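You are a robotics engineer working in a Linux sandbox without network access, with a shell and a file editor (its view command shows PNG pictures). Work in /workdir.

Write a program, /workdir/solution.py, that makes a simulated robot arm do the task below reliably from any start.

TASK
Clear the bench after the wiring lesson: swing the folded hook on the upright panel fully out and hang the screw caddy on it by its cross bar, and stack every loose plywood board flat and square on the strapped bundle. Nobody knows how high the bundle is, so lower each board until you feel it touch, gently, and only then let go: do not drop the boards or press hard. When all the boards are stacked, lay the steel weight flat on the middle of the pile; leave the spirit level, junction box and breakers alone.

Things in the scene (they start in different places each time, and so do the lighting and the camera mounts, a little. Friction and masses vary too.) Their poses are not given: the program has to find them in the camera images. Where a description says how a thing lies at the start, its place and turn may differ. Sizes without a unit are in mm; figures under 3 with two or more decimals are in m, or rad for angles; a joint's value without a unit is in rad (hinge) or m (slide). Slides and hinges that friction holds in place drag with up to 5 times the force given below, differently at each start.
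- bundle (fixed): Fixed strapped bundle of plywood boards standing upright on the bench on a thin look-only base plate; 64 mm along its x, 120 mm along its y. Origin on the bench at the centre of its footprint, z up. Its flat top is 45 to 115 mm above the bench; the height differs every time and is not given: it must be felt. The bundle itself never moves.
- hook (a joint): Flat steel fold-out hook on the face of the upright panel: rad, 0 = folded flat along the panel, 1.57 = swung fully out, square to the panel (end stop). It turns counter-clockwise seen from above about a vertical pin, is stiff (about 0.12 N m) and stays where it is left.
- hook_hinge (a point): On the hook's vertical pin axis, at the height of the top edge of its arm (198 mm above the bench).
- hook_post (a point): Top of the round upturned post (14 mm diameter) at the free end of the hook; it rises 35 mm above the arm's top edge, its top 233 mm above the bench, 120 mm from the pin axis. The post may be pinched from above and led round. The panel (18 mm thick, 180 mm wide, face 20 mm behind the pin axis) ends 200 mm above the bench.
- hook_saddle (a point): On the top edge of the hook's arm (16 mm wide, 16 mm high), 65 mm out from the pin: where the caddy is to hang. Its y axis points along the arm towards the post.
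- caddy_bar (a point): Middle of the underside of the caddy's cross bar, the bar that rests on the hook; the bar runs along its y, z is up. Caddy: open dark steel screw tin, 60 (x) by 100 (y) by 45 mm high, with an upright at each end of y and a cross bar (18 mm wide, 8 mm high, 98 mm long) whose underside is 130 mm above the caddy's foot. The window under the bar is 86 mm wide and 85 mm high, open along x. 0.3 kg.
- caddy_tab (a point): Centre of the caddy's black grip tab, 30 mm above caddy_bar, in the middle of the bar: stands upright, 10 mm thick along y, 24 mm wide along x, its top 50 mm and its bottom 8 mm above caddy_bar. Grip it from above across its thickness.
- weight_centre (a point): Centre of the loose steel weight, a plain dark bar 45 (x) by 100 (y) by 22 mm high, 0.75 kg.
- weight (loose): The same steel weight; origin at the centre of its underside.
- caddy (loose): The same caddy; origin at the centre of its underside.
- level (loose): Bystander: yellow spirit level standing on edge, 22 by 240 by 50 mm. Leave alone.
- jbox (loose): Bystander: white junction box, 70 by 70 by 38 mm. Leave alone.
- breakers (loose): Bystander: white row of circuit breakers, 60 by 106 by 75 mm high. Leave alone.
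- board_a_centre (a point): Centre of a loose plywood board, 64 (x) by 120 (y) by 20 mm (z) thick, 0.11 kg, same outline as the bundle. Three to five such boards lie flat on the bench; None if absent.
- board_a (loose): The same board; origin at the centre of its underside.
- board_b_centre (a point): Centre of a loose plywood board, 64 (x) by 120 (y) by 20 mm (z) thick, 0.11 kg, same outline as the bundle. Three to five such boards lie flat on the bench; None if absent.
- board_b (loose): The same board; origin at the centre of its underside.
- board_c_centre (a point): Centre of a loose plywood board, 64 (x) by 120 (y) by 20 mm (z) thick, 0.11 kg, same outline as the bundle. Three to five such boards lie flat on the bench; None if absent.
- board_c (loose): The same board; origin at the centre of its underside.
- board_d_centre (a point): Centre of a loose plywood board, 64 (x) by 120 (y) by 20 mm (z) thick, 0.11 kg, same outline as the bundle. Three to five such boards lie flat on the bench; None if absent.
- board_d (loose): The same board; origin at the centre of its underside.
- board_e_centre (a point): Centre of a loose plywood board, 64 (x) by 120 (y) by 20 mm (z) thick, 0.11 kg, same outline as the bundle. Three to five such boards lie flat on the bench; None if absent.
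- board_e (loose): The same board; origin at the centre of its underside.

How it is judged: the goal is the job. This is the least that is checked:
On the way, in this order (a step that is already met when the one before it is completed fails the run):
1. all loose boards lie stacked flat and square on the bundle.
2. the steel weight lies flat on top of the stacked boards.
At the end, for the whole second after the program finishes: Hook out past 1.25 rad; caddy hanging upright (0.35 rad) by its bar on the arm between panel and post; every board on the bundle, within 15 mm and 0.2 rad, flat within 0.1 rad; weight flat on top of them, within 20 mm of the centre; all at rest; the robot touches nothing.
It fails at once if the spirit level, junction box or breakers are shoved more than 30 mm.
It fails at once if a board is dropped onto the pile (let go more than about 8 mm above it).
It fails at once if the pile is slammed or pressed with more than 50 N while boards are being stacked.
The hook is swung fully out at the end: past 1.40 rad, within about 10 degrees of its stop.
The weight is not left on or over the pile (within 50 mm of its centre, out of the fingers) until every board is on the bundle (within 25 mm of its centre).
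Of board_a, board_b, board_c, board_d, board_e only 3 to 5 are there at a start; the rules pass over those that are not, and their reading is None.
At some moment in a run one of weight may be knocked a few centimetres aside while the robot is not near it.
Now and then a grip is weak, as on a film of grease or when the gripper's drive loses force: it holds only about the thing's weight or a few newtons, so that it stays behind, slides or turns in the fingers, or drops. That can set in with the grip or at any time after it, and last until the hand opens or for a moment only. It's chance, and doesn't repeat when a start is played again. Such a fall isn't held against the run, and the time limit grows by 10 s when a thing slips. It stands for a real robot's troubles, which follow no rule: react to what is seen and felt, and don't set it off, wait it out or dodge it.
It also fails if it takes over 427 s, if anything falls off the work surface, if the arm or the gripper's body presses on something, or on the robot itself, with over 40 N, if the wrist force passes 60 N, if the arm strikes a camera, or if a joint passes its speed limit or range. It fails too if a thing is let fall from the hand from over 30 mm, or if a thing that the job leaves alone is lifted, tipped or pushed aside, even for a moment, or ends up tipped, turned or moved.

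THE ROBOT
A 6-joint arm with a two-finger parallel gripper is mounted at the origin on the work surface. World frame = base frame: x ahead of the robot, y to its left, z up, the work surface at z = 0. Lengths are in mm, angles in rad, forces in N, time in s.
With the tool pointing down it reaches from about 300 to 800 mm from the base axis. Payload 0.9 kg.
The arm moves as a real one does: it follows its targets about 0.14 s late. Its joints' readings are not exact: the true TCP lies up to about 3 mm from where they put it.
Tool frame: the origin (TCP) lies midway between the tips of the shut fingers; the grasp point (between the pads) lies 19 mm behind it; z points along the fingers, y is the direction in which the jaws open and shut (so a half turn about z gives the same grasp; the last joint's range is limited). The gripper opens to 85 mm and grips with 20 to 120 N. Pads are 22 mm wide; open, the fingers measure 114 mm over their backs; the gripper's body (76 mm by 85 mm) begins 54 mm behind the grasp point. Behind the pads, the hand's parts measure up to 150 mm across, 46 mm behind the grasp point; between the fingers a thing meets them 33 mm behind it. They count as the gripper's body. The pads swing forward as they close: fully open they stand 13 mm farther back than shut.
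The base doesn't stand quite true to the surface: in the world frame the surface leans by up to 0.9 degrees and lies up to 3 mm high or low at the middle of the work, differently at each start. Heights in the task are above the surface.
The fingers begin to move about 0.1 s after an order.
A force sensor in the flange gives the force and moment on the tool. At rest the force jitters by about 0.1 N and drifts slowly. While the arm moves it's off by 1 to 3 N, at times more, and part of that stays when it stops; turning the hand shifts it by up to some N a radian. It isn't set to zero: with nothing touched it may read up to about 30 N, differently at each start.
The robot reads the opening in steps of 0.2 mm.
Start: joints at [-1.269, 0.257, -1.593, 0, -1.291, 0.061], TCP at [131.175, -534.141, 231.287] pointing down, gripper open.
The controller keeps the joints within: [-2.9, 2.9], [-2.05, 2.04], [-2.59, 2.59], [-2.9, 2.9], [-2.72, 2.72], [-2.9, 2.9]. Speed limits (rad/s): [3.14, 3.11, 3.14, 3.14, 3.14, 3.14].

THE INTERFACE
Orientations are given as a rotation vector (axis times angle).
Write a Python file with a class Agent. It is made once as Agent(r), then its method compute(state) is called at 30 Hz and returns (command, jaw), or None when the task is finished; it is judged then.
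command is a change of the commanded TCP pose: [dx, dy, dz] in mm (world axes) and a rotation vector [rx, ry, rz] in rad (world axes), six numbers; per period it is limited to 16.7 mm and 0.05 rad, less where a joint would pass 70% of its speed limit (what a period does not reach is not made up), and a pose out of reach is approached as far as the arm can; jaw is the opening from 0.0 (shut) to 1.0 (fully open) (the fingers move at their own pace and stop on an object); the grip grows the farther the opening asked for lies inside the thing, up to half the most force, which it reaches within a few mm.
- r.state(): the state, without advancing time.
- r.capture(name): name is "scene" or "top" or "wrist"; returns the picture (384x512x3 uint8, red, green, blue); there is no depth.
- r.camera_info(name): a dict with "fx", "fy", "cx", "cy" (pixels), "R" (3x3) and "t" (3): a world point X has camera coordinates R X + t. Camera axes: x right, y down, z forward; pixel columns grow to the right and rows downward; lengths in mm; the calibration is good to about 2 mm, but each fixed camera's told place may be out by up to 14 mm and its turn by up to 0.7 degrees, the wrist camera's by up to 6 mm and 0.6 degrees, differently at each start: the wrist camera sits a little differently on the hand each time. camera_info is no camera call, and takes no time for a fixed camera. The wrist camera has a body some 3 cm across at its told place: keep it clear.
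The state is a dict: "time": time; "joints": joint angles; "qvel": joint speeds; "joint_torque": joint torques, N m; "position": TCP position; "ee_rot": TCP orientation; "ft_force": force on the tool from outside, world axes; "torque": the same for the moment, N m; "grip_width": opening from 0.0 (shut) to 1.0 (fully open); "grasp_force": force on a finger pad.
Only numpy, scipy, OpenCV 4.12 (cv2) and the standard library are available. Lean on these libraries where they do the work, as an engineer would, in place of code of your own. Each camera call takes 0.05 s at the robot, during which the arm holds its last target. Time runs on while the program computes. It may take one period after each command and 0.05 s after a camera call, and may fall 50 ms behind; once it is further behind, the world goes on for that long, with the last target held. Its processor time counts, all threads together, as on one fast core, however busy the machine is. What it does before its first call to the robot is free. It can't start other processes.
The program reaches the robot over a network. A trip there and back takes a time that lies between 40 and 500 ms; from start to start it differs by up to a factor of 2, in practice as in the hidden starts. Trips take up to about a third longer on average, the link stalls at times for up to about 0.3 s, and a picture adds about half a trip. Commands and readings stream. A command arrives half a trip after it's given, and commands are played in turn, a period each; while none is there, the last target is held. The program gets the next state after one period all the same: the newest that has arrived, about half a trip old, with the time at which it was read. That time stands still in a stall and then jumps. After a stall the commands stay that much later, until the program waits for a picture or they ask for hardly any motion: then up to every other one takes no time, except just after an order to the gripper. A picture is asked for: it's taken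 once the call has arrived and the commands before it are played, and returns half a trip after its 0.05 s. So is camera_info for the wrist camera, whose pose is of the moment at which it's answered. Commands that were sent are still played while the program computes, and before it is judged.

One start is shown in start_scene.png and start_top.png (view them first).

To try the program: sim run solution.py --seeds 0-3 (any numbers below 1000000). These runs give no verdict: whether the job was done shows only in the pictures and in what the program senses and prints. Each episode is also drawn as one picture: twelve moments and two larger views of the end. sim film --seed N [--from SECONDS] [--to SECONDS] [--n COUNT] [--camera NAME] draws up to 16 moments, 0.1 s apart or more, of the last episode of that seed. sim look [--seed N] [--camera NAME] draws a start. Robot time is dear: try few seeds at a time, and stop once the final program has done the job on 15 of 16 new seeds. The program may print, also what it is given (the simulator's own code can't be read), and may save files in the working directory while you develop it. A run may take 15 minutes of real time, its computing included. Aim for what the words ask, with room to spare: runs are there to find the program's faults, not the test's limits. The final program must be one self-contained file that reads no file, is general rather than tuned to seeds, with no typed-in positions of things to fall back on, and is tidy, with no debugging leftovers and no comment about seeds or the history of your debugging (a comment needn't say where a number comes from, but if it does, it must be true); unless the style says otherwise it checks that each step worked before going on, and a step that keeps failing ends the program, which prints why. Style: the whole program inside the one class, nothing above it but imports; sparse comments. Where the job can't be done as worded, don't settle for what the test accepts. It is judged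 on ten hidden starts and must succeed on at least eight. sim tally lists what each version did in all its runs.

View /workdir/start_scene.png

View /workdir/start_top.png

```bash
cd /workdir; ls -la; sim --help; sim run --help; sim look --help; sim film --help; nproc; python3 -c "import matplotlib; print('mpl')"
```

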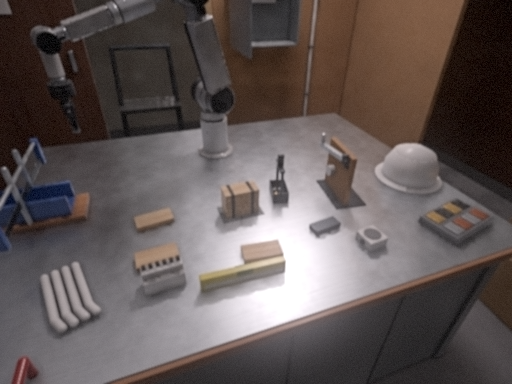

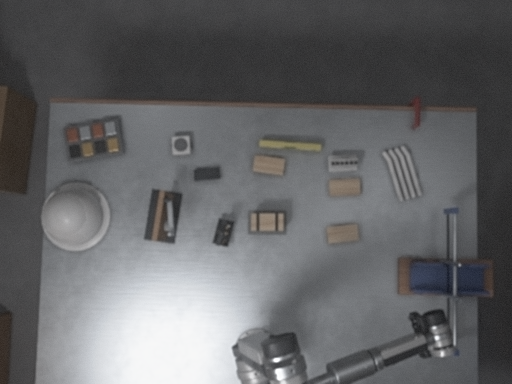

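```text
total 516
drwxr-xr-x  3 agent agent   4096 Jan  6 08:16 .
drwxr-xr-x 23 root  root    4096 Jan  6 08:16 ..
drwxr-xr-x  2 agent agent   4096 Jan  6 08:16 pics
-rw-r--r--  1 agent agent 273934 Jan  1  1970 start_scene.png
-rw-r--r--  1 agent agent 239106 Jan  1  1970 start_top.png
usage: sim [-h] {run,look,film,tally} ...

positional arguments:
  {run,look,film,tally}

options:
  -h, --help            show this help message and exit
usage: sim run [-h] [--seeds SEEDS] [--film] program

positional arguments:
  program

options:
  -h, --help     show this help message and exit
  --seeds SEEDS
  --film
usage: sim look [-h] [--seed SEED] [--camera CAMERA]

options:
  -h, --help       show this help message and exit
  --seed SEED
  --camera CAMERA
usage: sim film [-h] [--seed SEED] [--from START] [--to STOP] [--n N]
                [--camera CAMERA]

options:
  -h, --help       show this help message and exit
  --seed SEED
  --from START
  --to STOP
  --n N
  --camera CAMERA
4
Traceback (most recent call last):
  File "<string>", line 1, in <module>
    import matplotlib; print('mpl')
    ^^^^^^^^^^^^^^^^^
ModuleNotFoundError: No module named 'matplotlib'
```

```bash
cd /workdir; for s in 0 1 2 3 4 5; do sim look --seed $s --camera top; sim look --seed $s --camera scene; done; sim look --seed 0 --camera wrist; ls pics; sim tally
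```

```text
picture: /workdir/pics/look_1.png
picture: /workdir/pics/look_2.png
picture: /workdir/pics/look_3.png
picture: /workdir/pics/look_4.png
picture: /workdir/pics/look_5.png
picture: /workdir/pics/look_6.png
picture: /workdir/pics/look_7.png
picture: /workdir/pics/look_8.png
picture: /workdir/pics/look_9.png
picture: /workdir/pics/look_10.png
picture: /workdir/pics/look_11.png
picture: /workdir/pics/look_12.png
picture: /workdir/pics/look_13.png
look_1.png
look_10.png
look_11.png
look_12.png
look_13.png
look_2.png
look_3.png
look_4.png
look_5.png
look_6.png
look_7.png
look_8.png
look_9.png
no runs yet
```

```bash
cd /workdir; python3 -c "
import cv2,numpy as np
im=[cv2.imread(f'pics/look_{i}.png') for i in range(1,14)]
print([i.shape for i in im])
t=im[0:12:2]; s=im[1:12:2]
cv2.imwrite('m_top.png',np.vstack([np.hstack(t[:3]),np.hstack(t[3:])]))
cv2.imwrite('m_scene.png',np.vstack([np.hstack(s[:3]),np.hstack(s[3:])]))
"
```

View /workdir/m_top.png

View /workdir/m_scene.png

View /workdir/pics/look_13.png

```text
[(384, 512, 3), (384, 512, 3), (384, 512, 3), (384, 512, 3), (384, 512, 3), (384, 512, 3), (384, 512, 3), (384, 512, 3), (384, 512, 3), (384, 512, 3), (384, 512, 3), (384, 512, 3), (384, 512, 3)]
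```

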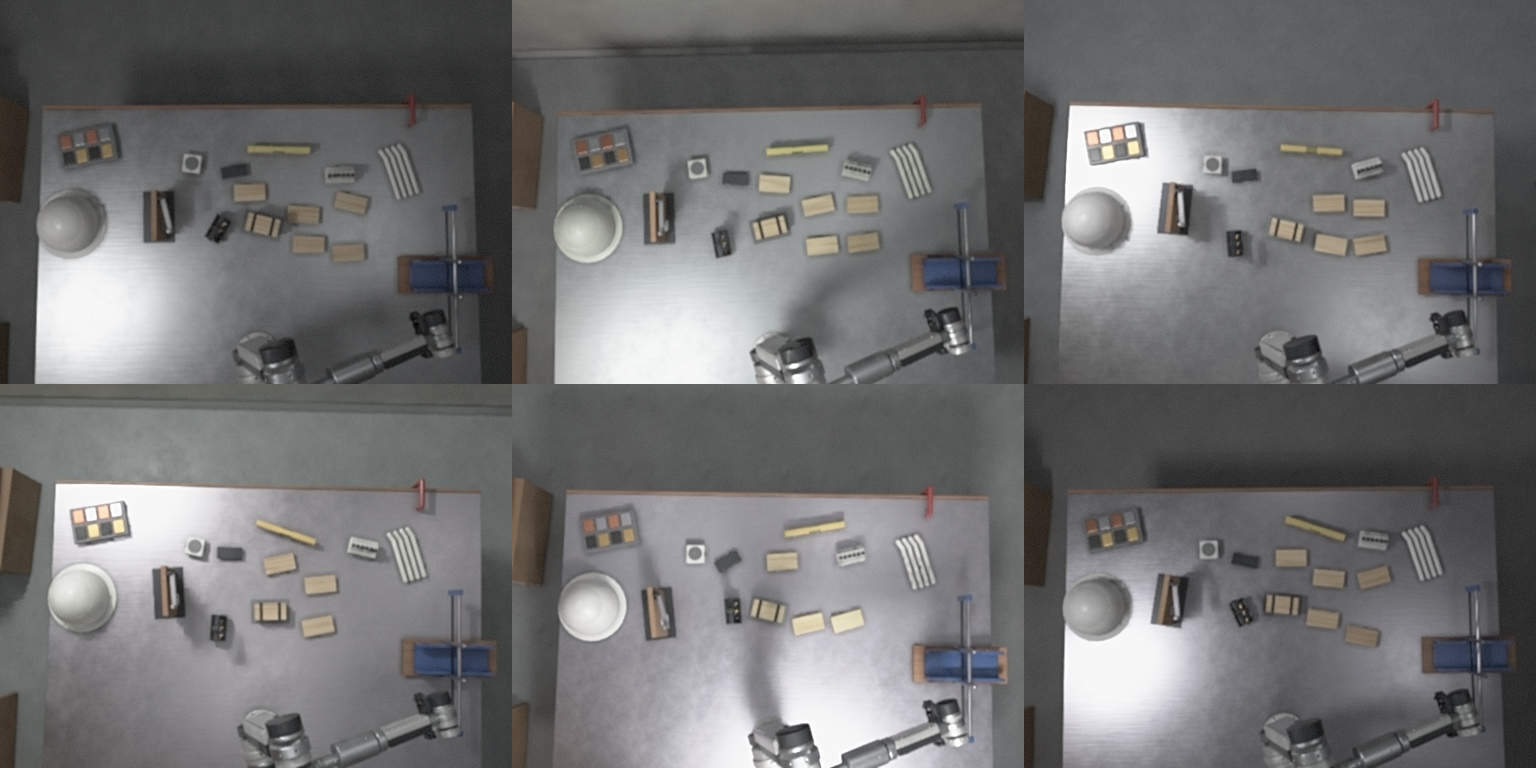

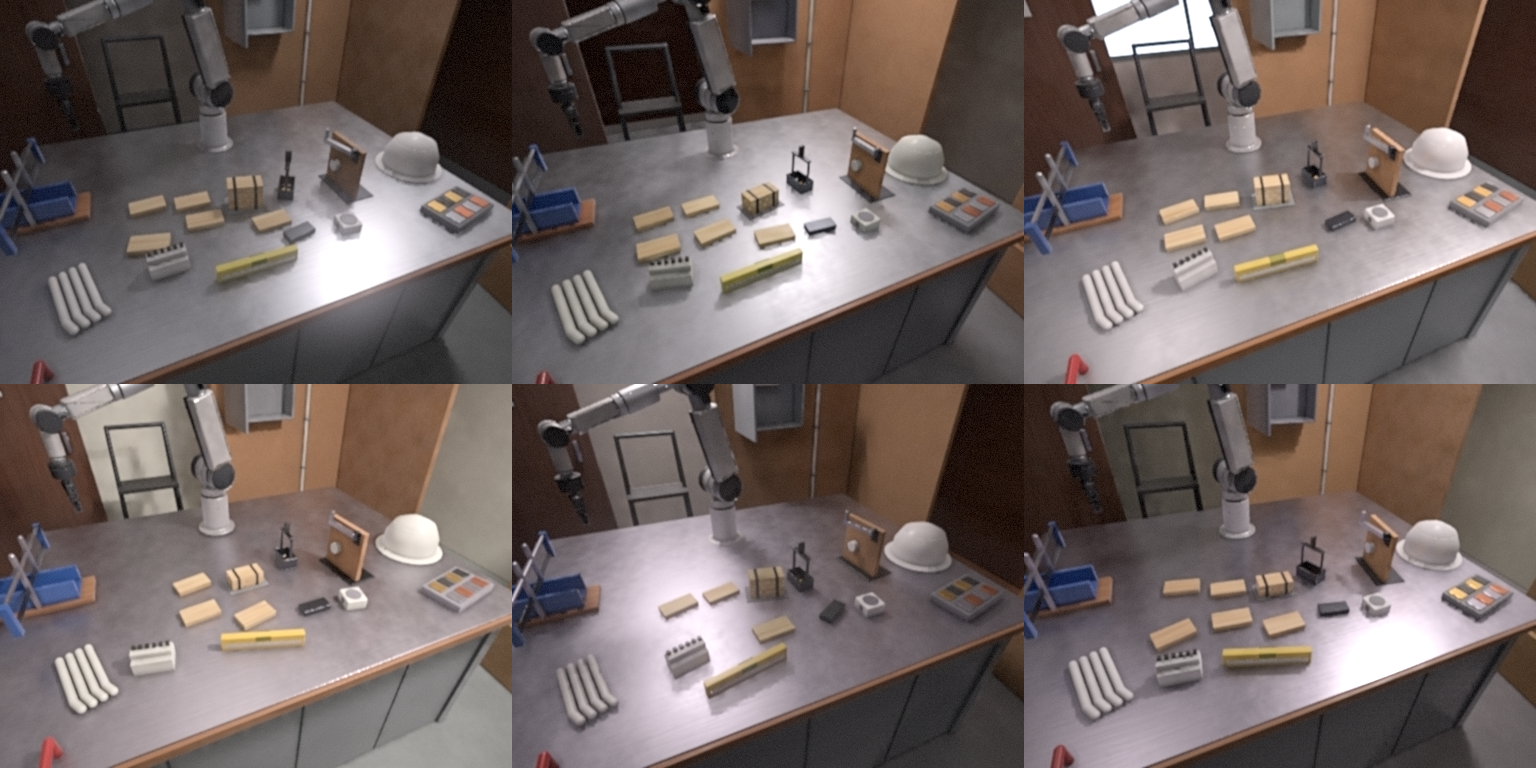

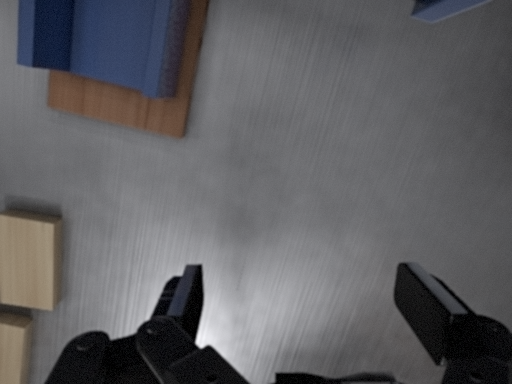

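```bash
cd /workdir; mkdir -p d; cat > ex1.py <<'E'
import numpy as np, cv2, pickle, time, os
from scipy.spatial.transform import Rotation as Rot
np.set_printoptions(precision=3,suppress=True,linewidth=160)
class Agent:
    def __init__(s,r):
        s.r=r; s.g=s.main(); s.jaw=1.0; s.log=[]; s.shots=[]
    def compute(s,st):
        s.st=st
        c=next(s.g,None)
        if c is None:
            n=len([f for f in os.listdir('d') if f.startswith('ex1')])
            pickle.dump((s.log,s.shots),open(f'd/ex1_{n}.pk','wb')); return None
        s.log.append((dict(st),c,s.jaw))
        return c,s.jaw
    def wait(s,t):
        for _ in range(int(t*30)): yield np.zeros(6)
    def move(s,p,yaw,v=250):
        R=Rot.from_euler('z',yaw)*Rot.from_rotvec([np.pi,0,0])
        d=np.r_[np.array(p)-s.p,(R*s.R.inv()).as_rotvec()]
        T=max(np.linalg.norm(d[:3])/v*1.5,np.linalg.norm(d[3:])/0.9*1.5,0.5); n=int(T*30)
        u=np.linspace(0,1,n+1); u=u*u*(3-2*u)
        for k in np.diff(u): yield d*k
        s.p=np.array(p,float); s.R=R
    def shot(s,name):
        t=s.r.state()['time']
        im=s.r.capture(name); t1=s.r.state()['time']; ci=s.r.camera_info(name); st=s.r.state()
        s.shots.append((name,im,ci,st))
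        print(name,t,t1,st['time'],st['position'],s.p,st['joints'],st['ft_force'])
        if name=='wrist':
            R=Rot.from_rotvec(st['ee_rot']).as_matrix(); Rc=np.array(ci['R']); C=-Rc.T@np.array(ci['t'])
            print('   in tool',R.T@(C-st['position']),Rot.from_matrix(R.T@Rc.T).as_rotvec())
    def main(s):
        print(s.st)
        s.p=np.array(s.st['position']); s.R=Rot.from_rotvec(s.st['ee_rot']); print(s.R.as_matrix())
        for n in ('top','scene','wrist'):
            s.shot(n); print(s.shots[-1][2])
        x=s.R.as_matrix()[:,0]; y0=np.arctan2(x[1],x[0]); print('yaw0',y0)
        yield from s.move(s.p+[0,0,70],y0)
        yaw=0 if abs(y0)<np.pi/2 else np.pi
        for p in [(420,-250,250),(450,-100,250),(420,30,280),(400,200,300),(450,380,350),(560,130,200)]:
            yield from s.move(p,yaw); yield from s.wait(1); s.shot('wrist')
        s.jaw=0
        yield from s.wait(2); s.shot('wrist')
        s.jaw=1
        yield from s.move((450,300,350),yaw)
        yield from s.move((450,300,350),yaw+np.pi/2); yield from s.wait(1); s.shot('wrist')
E
sim run ex1.py --seeds 0
```

```text
seed 0: ran (30.48 s)
  peaks (forces smoothed over 0.04 s; joint_speed as a share of its limit): {'wrist_N': 1.54, 'joint_speed': 0.28}
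  printed:
    {'time': 0.0, 'joints': array([-1.269,  0.258, -1.594,  0.   , -1.291,  0.061]), 'qvel': array([ 0.001, -0.   , -0.002, -0.   ,  0.   ,  0.   ]), 'joint_torque': array([ -0.029, -25.91 ,  16.765,  -0.632,  -0.008,   0.021]), 'position': array([ 131.105, -533.847,  230.748]), 'ee_rot': array([-2.472,  1.938,  0.001]), 'ft_force': array([  4.808,   8.516, -14.217]), 'torque': array([ 0.293, -0.029,  0.083]), 'grasp_force': 0.0, 'grip_width': 1.0007259953161591}
    [[ 0.238 -0.971 -0.   ]
     [-0.971 -0.238  0.001]
     [-0.001 -0.    -1.   ]]
    top 0.0 0.2667 0.2667 [ 131.106 -533.844  230.746] [ 131.105 -533.847  230.748] [-1.269  0.258 -1.594  0.    -1.291  0.061] [  4.796   8.377 -14.239]
    {'fx': 525.3644995031714, 'fy': 525.3644995031714, 'cx': 261.66407336611513, 'cy': 193.17142042700615, 'R': array([[-0.013, -1.   , -0.008],
           [-0.997,  0.014, -0.072],
           [ 0.072,  0.007, -0.997]]), 't': array([  -6.509,  620.035, 2013.221])}
    scene 0.2667 0.7417 0.7417 [ 131.188 -534.107  231.026] [ 131.105 -533.847  230.748] [-1.269  0.258 -1.593  0.    -1.291  0.061] [  4.676   8.261 -14.435]
    {'fx': 311.52933692328634, 'fy': 311.52933692328634, 'cx': 260.49057827776267, 'cy': 188.223814002245, 'R': array([[ 0.377,  0.926,  0.015],
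           [ 0.539, -0.206, -0.817],
           [-0.753,  0.316, -0.577]]), 't': array([-224.44 , -191.851, 1514.563])}
    wrist 0.7417 1.175 1.4667 [ 131.187 -534.108  231.026] [ 131.105 -533.847  230.748] [-1.269  0.258 -1.593  0.    -1.291  0.061] [  4.661   8.283 -14.177]
       in tool [  76.221  -17.569 -143.664] [-0.241 -0.242  1.556]
    {'fx': 326.62485297167336, 'fy': 326.62485297167336, 'cx': 253.0679927258783, 'cy': 194.96123050914392, 'R': array([[-0.971, -0.239, -0.001],
           [-0.228,  0.925,  0.303],
           [-0.072,  0.294, -0.953]]), 't': array([ 17.377, 483.249, 546.867])}
    yaw0 -1.3300143930211532
    wrist 5.4 5.85 6.1083 [ 420.085 -250.263  250.539] [ 420. -250.  250.] [-0.469  0.099 -1.734  0.001 -1.308 -0.47 ] [ -5.619   2.743 -14.556]
       in tool [  76.222  -17.569 -143.664] [-0.241 -0.242  1.557]
    wrist 8.0083 8.4583 8.7083 [ 450.086 -100.176  250.524] [ 450. -100.  250.] [-0.147  0.032 -1.805  0.001 -1.303 -0.147] [ -4.043   3.841 -14.776]
       in tool [  76.221  -17.571 -143.662] [-0.241 -0.242  1.556]
    wrist 10.5167 10.9833 11.2417 [420.039  29.557 280.738] [420.  30. 280.] [ 0.15  -0.085 -1.852 -0.    -1.373  0.15 ] [ -5.003   3.734 -14.672]
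       in tool [  76.22   -17.57  -143.664] [-0.241 -0.242  1.556]
    wrist 13.2833 13.7333 13.9917 [400.092 199.628 300.536] [400. 200. 300.] [ 0.538 -0.028 -1.755 -0.001 -1.414  0.538] [ -5.05    3.126 -14.227]
       in tool [  76.22   -17.571 -143.665] [-0.241 -0.242  1.556]
    wrist 16.1167 16.6 16.8583 [449.947 379.901 350.294] [450. 380. 350.] [ 0.758  0.31  -1.267 -0.001 -1.565  0.758] [ -4.679   4.144 -14.882]
       in tool [  76.22   -17.569 -143.667] [-0.241 -0.242  1.556]
    wrist 19.75 20.2167 20.4667 [560.117 129.644 200.501] [560. 130. 200.] [ 0.286  0.337 -1.562 -0.    -1.242  0.286] [ -5.388   4.307 -14.046]
       in tool [  76.222  -17.569 -143.664] [-0.241 -0.242  1.557]
    wrist 22.475 22.925 23.1833 [559.925 129.588 200.309] [560. 130. 200.] [ 0.286  0.337 -1.562 -0.    -1.242  0.286] [ -5.561   4.594 -13.738]
       in tool [  76.221  -17.568 -143.664] [-0.241 -0.242  1.557]
    wrist 28.2833 28.7833 29.0583 [449.972 299.87  350.539] [450. 300. 350.] [ 0.649  0.189 -1.413  0.001 -1.538 -0.922] [ -1.069  -7.689 -14.381]
       in tool [  76.22   -17.568 -143.664] [-0.241 -0.242  1.557]
seed 0 drawn, picture: /workdir/pics/film_1_0.png
1 run
```

```bash
cd /workdir; python3 -c "
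import cv2,numpy as np,pickle
log,sh=pickle.load(open('d/ex1_0.pk','rb'))
t=[s[1][...,::-1] for s in sh[2:]]
cv2.imwrite('m.png',np.vstack([np.hstack(t[i:i+3]) for i in (0,3,6)]))
cv2.imwrite('m2.png',cv2.resize(sh[0][1][110:310,100:400,::-1],None,fx=4,fy=4,interpolation=cv2.INTER_CUBIC))
"
```

View /workdir/m.png

View /workdir/m2.png

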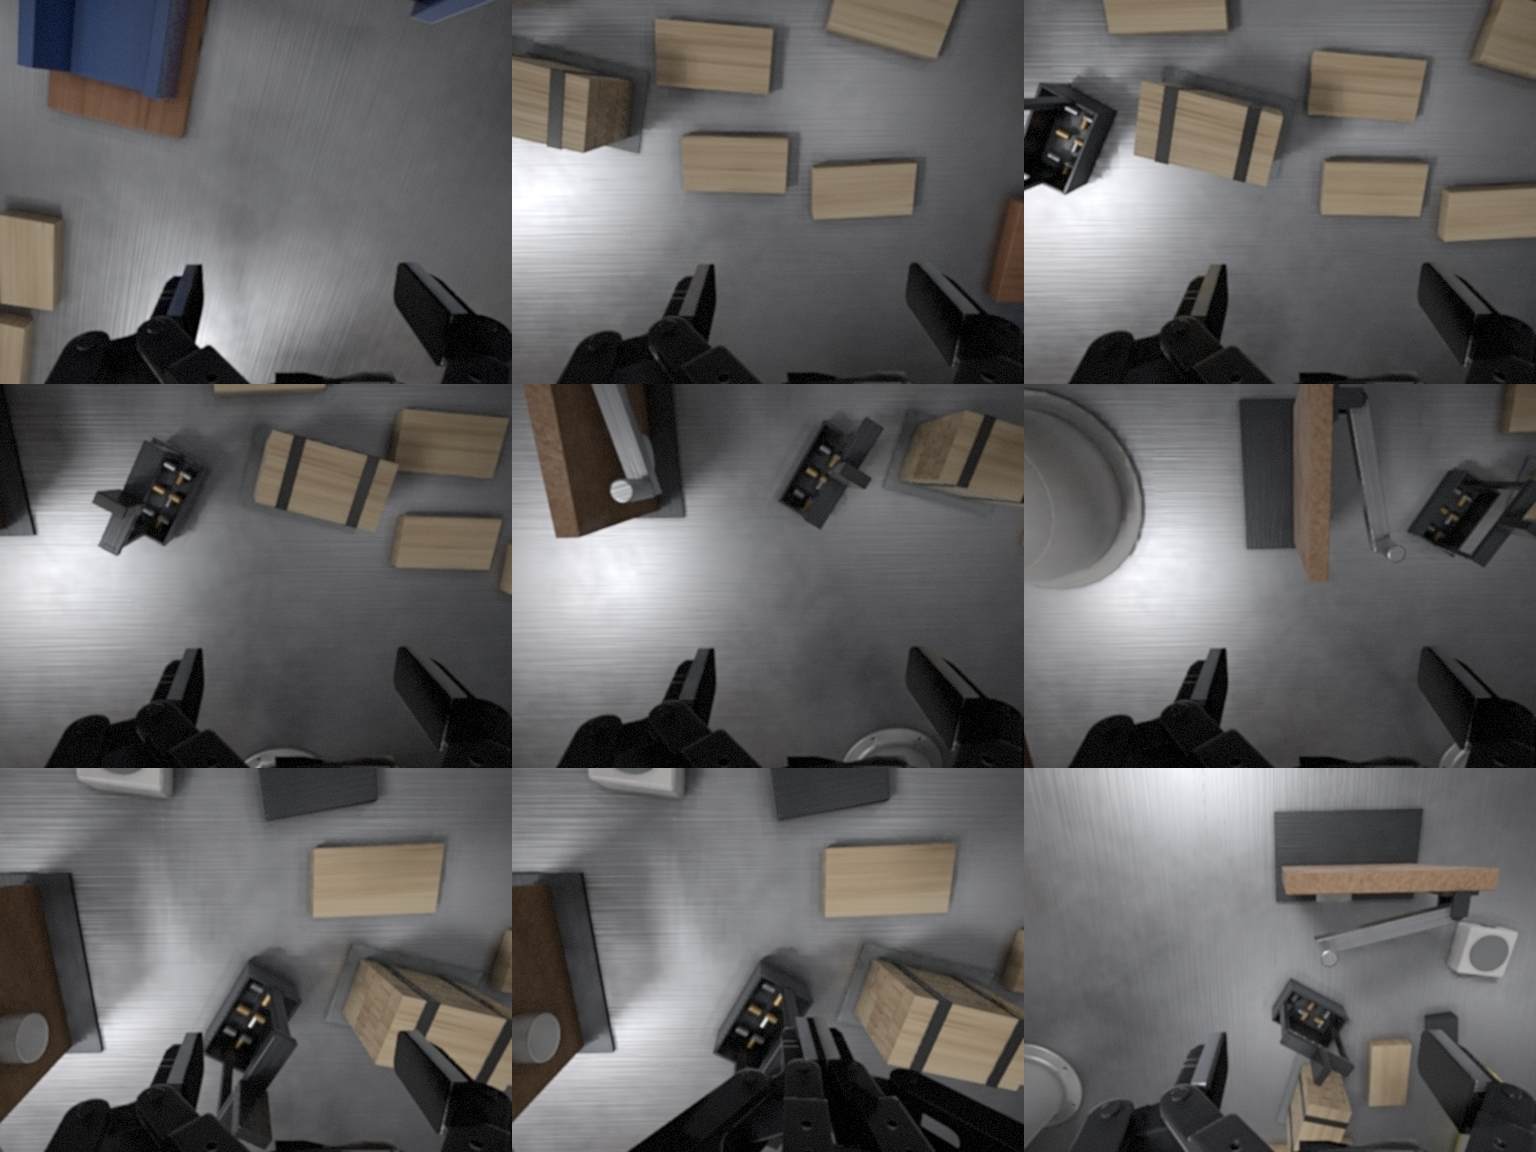

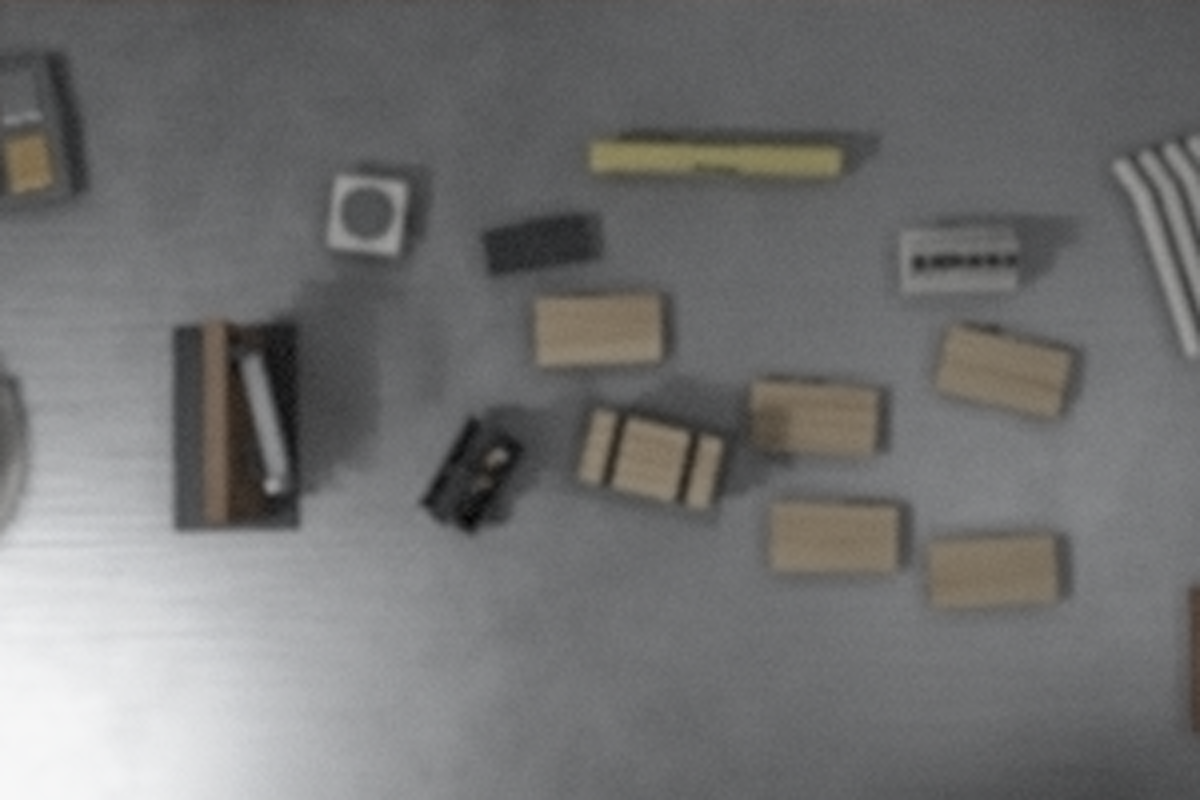

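```bash
cd /workdir; mkdir -p tops; for s in $(seq 0 59); do f=$(sim look --seed $s --camera top | awk '{print $2}'); mv $f tops/$s.png; done; python3 -c "
import cv2,numpy as np
for k in range(2):
  t=[cv2.resize(cv2.imread(f'tops/{i}.png')[115:285,130:410],None,fx=1.3,fy=1.3,interpolation=cv2.INTER_CUBIC) for i in range(30*k,30*k+30)]
  for i,x in enumerate(t): cv2.putText(x,str(i+30*k),(3,15),0,.5,(0,0,255))
  cv2.imwrite(f'm{k}.png',np.vstack([np.hstack(t[i:i+5]) for i in range(0,30,5)]))
"
```

View /workdir/m0.png

View /workdir/m1.png

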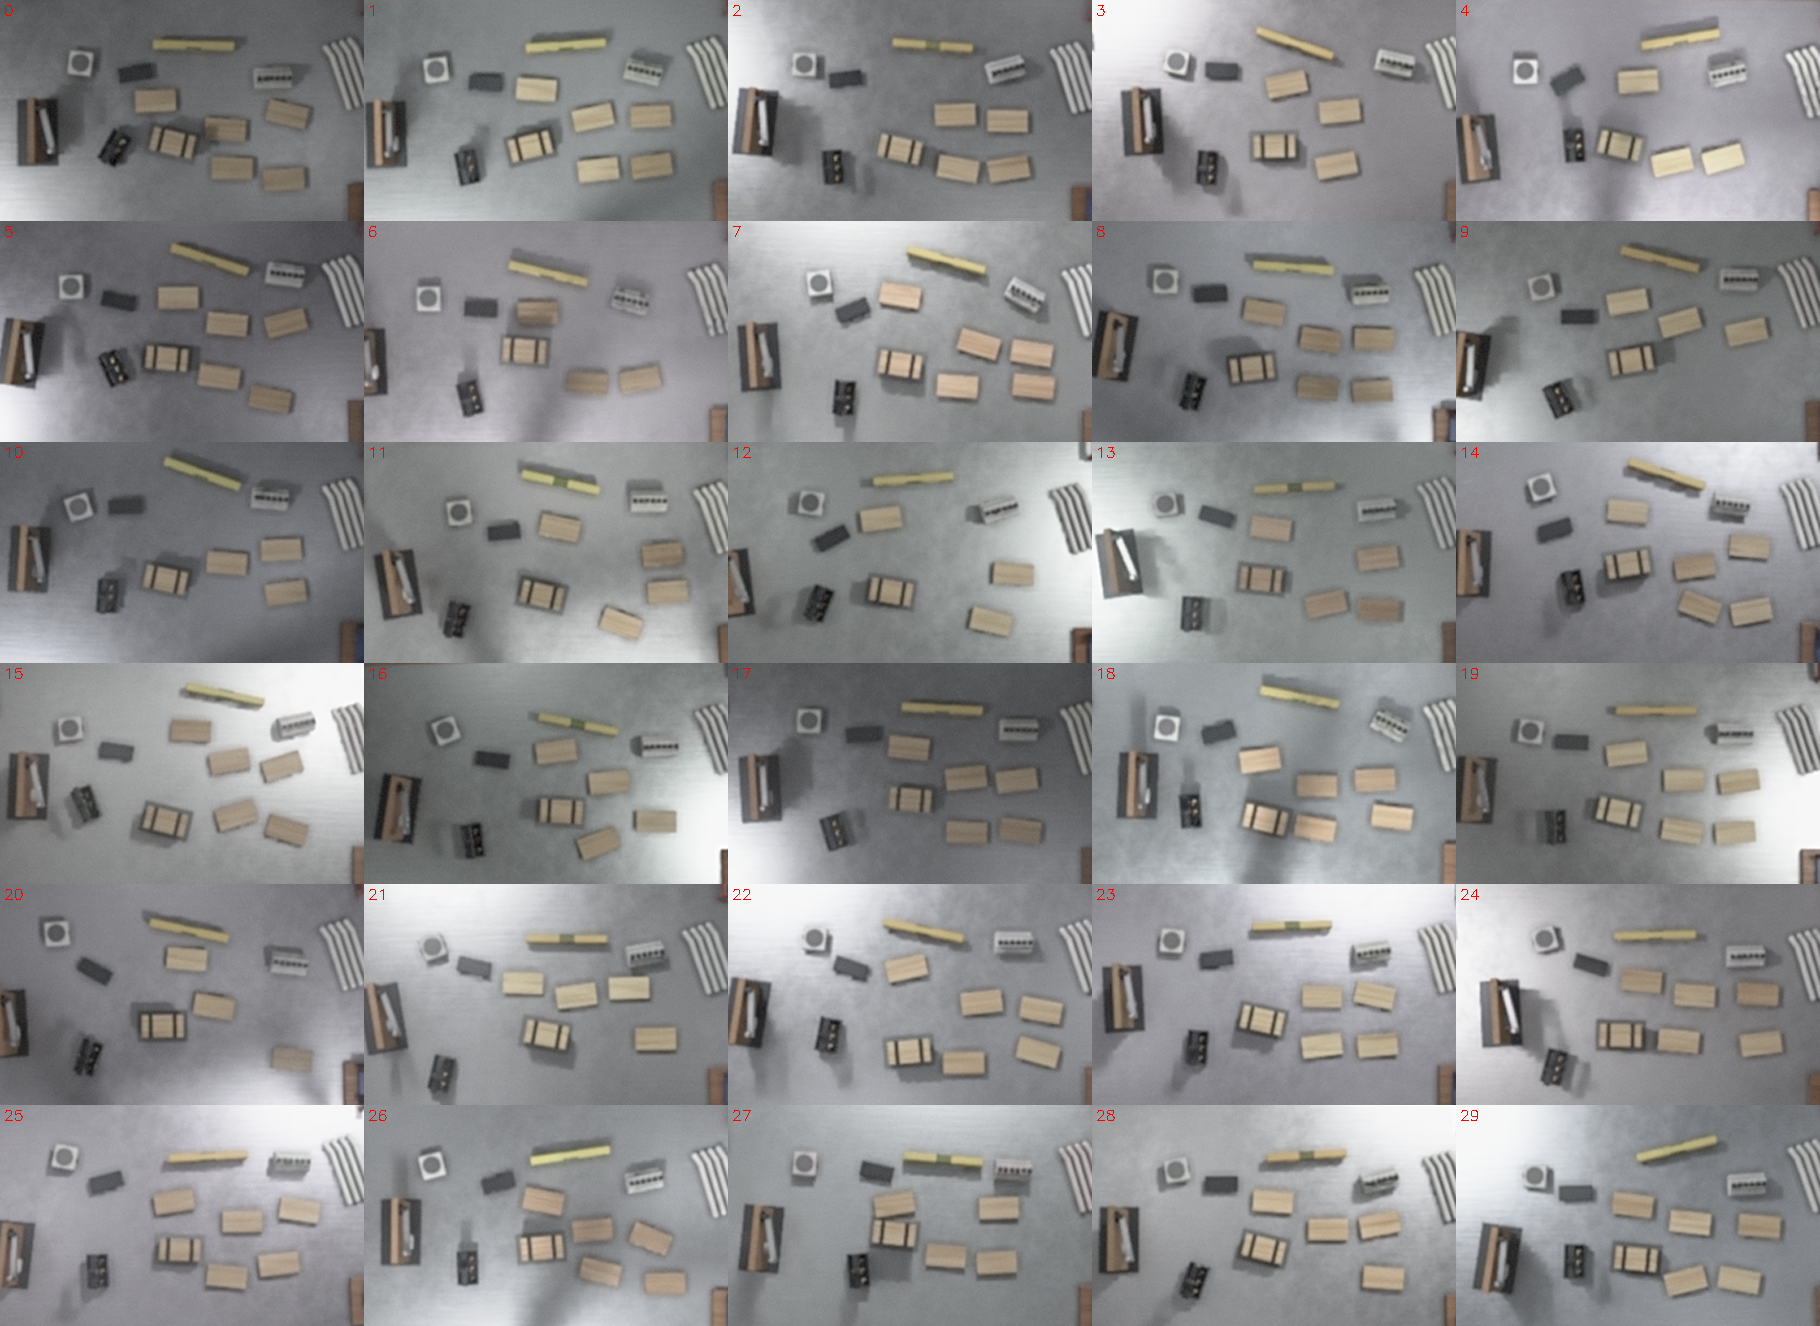

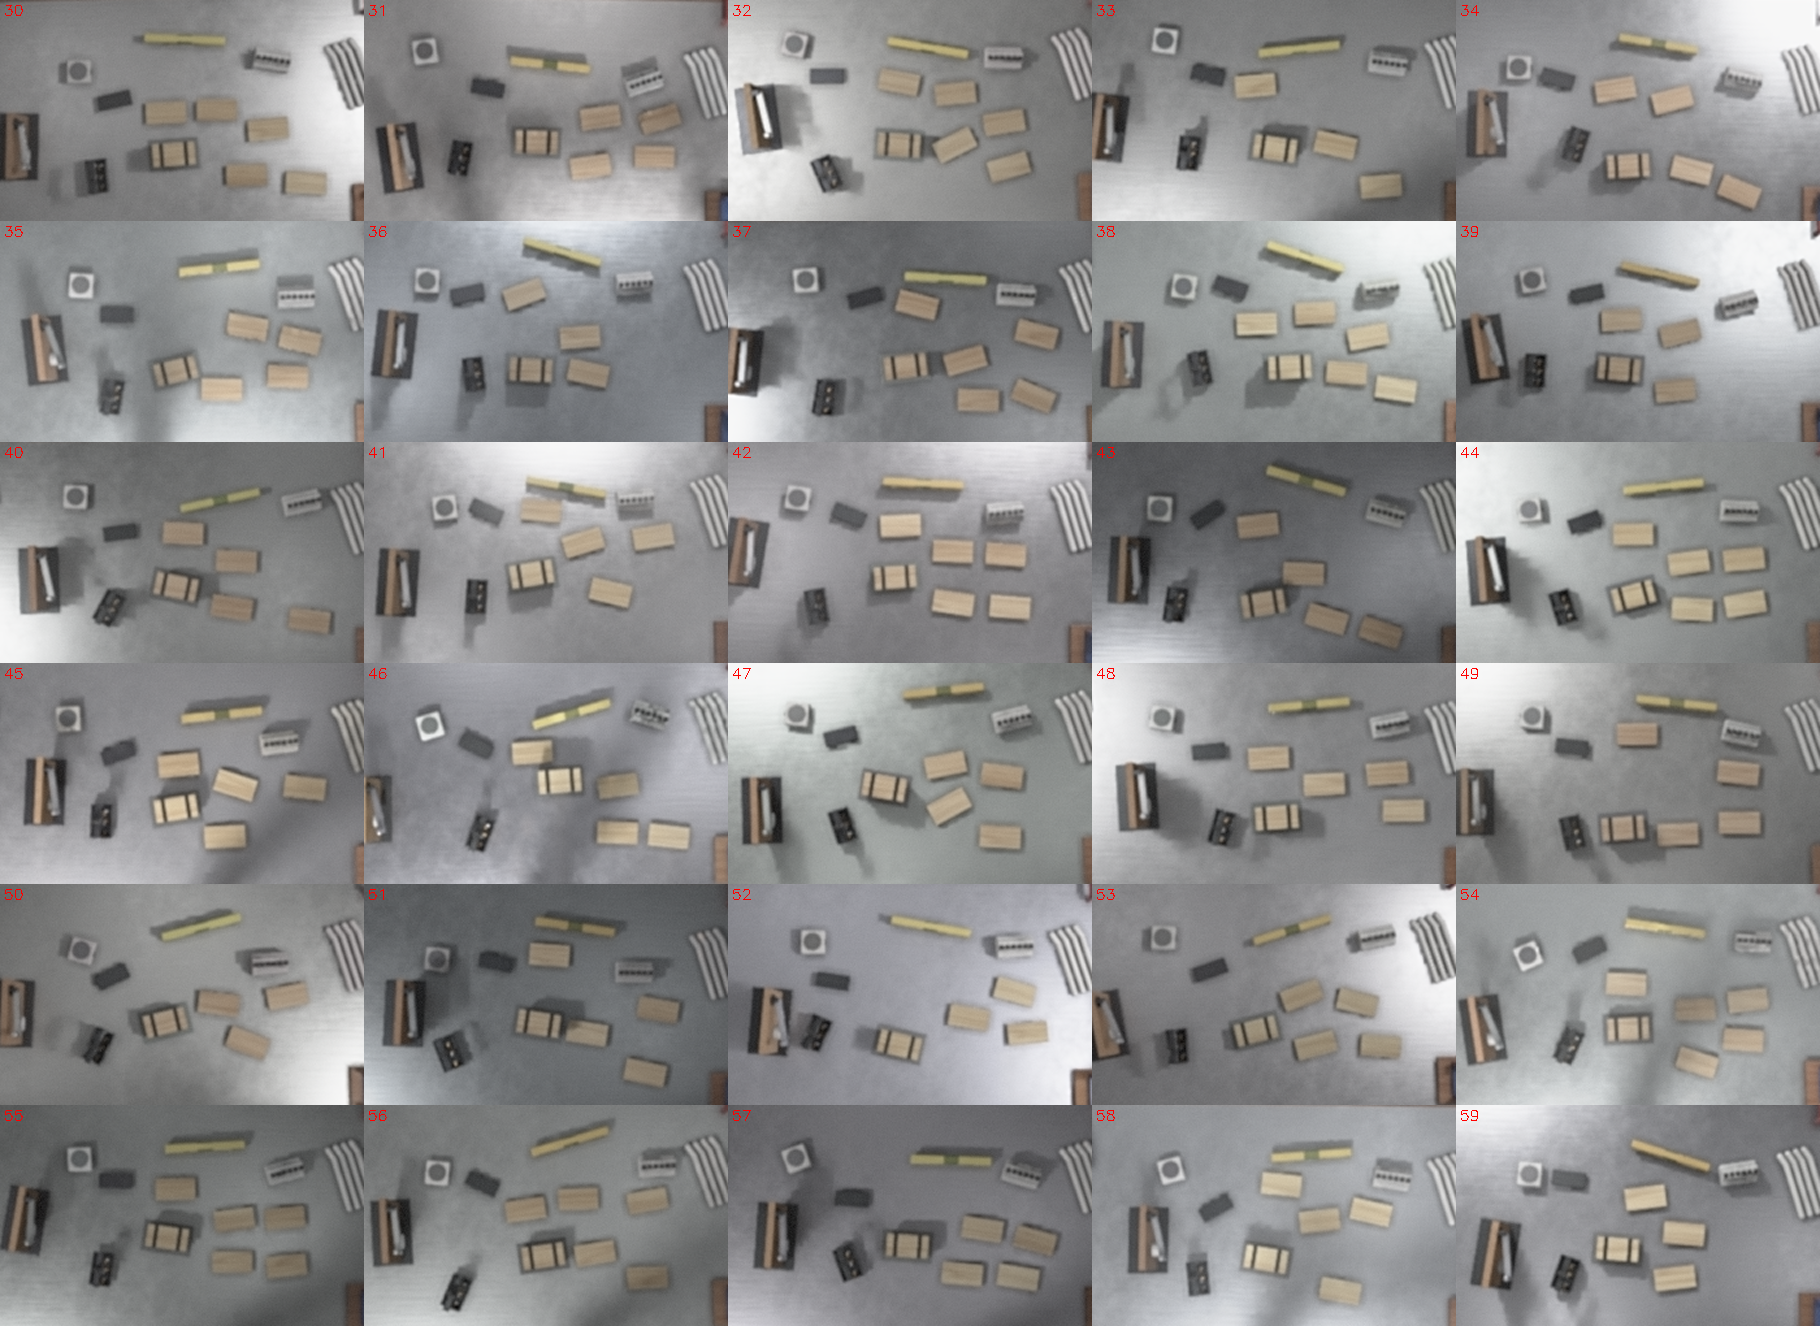

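```bash
cd /workdir; python3 - <<'E'
s=open('ex1.py').read()
s=s[:s.index('    def main')].replace("'ex1'","'ex2'").replace("d/ex1_{n}.pk","d/ex2_{os.getpid()}_{time.time():.0f}.pk")
s=s.replace("def move(s,p,yaw,v=250):","def move(s,p,yaw,v=350,tilt=0,roll=0):").replace("Rot.from_euler('z',yaw)*","Rot.from_euler('ZYX',[yaw,tilt,roll])*").replace("/0.9*","/1.3*")
s=s.replace("        print(name,t,","        if 0: print(name,t,").replace("if name=='wrist':","if 0:")
s+='''    def main(s):
        s.p=np.array(s.st['position']); s.R=Rot.from_rotvec(s.st['ee_rot'])
        for n in ('top','scene','wrist'): s.shot(n)
        print(s.shots[0][2]['t'])
        yield from s.move(s.p+[0,0,70],-1.33)
        h=np.pi/2
        for p,y,t in [((430,-230,260),0,0),((640,-200,260),0,0),((640,100,260),0,0),((430,0,280),0,0),((400,180,320),0,0),((450,350,350),0,0),
              ((500,280,330),h,0),((450,80,300),h,0),((660,60,220),h,0),((500,-200,260),h,0),((500,-250,260),h,-.45),((500,-50,260),h,.3),((480,0,280),-h,0),((450,280,320),-h,0)]:
            yield from s.move(p,y,tilt=t); yield from s.wait(.5); s.shot('wrist')
        s.jaw=0
        yield from s.move((300,0,300),0)
        yield from s.move((300,0,12),0)
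        yield from s.wait(1.5)
        f0=s.st['ft_force'][2]
        while s.st['ft_force'][2]-f0<3 and s.p[2]>-12:
            s.p[2]-=.07; yield np.array([0,0,-.07,0,0,0])
        yield from s.wait(1.5)
        print('touch',s.p,s.st['position'],s.st['ft_force'][2]-f0)
        for i in range(4):
            yield from s.move(s.p+[0,0,.3],0); yield from s.wait(.5)
            print('touch',s.p,s.st['position'],s.st['ft_force'][2]-f0)
        yield from s.move((300,0,100),0)
'''
open('ex2.py','w').write(s)
E
sim run ex2.py --seeds 27; sim run ex2.py --seeds 21;sim run ex2.py --seeds 13;sim run ex2.py --seeds 41; ls -tr d
```

```text
seed 27: ran (60.32 s)
  peaks (forces smoothed over 0.04 s; joint_speed as a share of its limit): {'wrist_N': 36.31, 'joint_speed': 0.52}
  printed:
    [ -23.492  604.016 2034.658]
    touch [300.     0.    -1.23] [300.045  -0.293   0.391] 35.16203322756371
    touch [300.     0.    -0.93] [300.046  -0.293   0.391] 35.291911457937
    touch [300.     0.    -0.63] [300.045  -0.293   0.391] 35.43502724608764
    touch [300.     0.    -0.33] [300.044  -0.294   0.391] 35.42121452010153
    touch [300.     0.    -0.03] [300.043  -0.294   0.39 ] 35.448024339019135
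seed 27 drawn, picture: /workdir/pics/film_2_27.png
1 run
seed 21: ran (53.43 s)
  peaks (forces smoothed over 0.04 s; joint_speed as a share of its limit): {'wrist_N': 28.24, 'joint_speed': 0.52}
  printed:
    [   5.147  642.796 2029.63 ]
    touch [300.     0.     5.35] [300.065  -0.311   6.763] 27.24974788436059
    touch [300.     0.     5.65] [300.063  -0.311   6.762] 26.94206086091265
    touch [300.     0.     5.95] [300.064  -0.311   6.763] 26.984069532113597
    touch [300.     0.     6.25] [300.065  -0.311   6.764] 27.179531729253185
    touch [300.     0.     6.55] [300.067  -0.31    6.765] 27.005276426272218
seed 21 drawn, picture: /workdir/pics/film_3_21.png
1 run
seed 13: ran (55.68 s)
  peaks (forces smoothed over 0.04 s; joint_speed as a share of its limit): {'wrist_N': 31.25, 'joint_speed': 0.52}
  printed:
    [  13.335  628.922 2044.052]
    touch [300.     0.     2.34] [300.038  -0.296   3.806] 32.08600370357026
    touch [300.     0.     2.64] [300.039  -0.297   3.806] 32.32499649026198
    touch [300.     0.     2.94] [300.039  -0.297   3.805] 32.32084703673379
    touch [300.     0.     3.24] [300.039  -0.296   3.806] 32.073948491169986
    touch [300.     0.     3.54] [300.041  -0.296   3.806] 32.1375697338172
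seed 13 drawn, picture: /workdir/pics/film_4_13.png
1 run
seed 41: ran (52.34 s)
  peaks (forces smoothed over 0.04 s; joint_speed as a share of its limit): {'wrist_N': 23.25, 'joint_speed': 0.52}
  printed:
    [   4.148  583.939 2013.515]
    touch [300.    0.    0.8] [300.092  -0.306   2.058] 22.594651910787757
    touch [300.    0.    1.1] [300.09   -0.308   2.057] 22.758113784901713
    touch [300.    0.    1.4] [300.09   -0.308   2.057] 22.528290802560537
    touch [300.    0.    1.7] [300.092  -0.307   2.057] 22.690584284055074
    touch [300.   0.   2.] [300.089  -0.309   2.057] 22.580459142936213
seed 41 drawn, picture: /workdir/pics/film_5_41.png
1 run
ex1_0.pk
ex2_5856_1799223731.pk
ex2_7213_1799223760.pk
ex2_8569_1799223790.pk
ex2_9925_1799223820.pk
```

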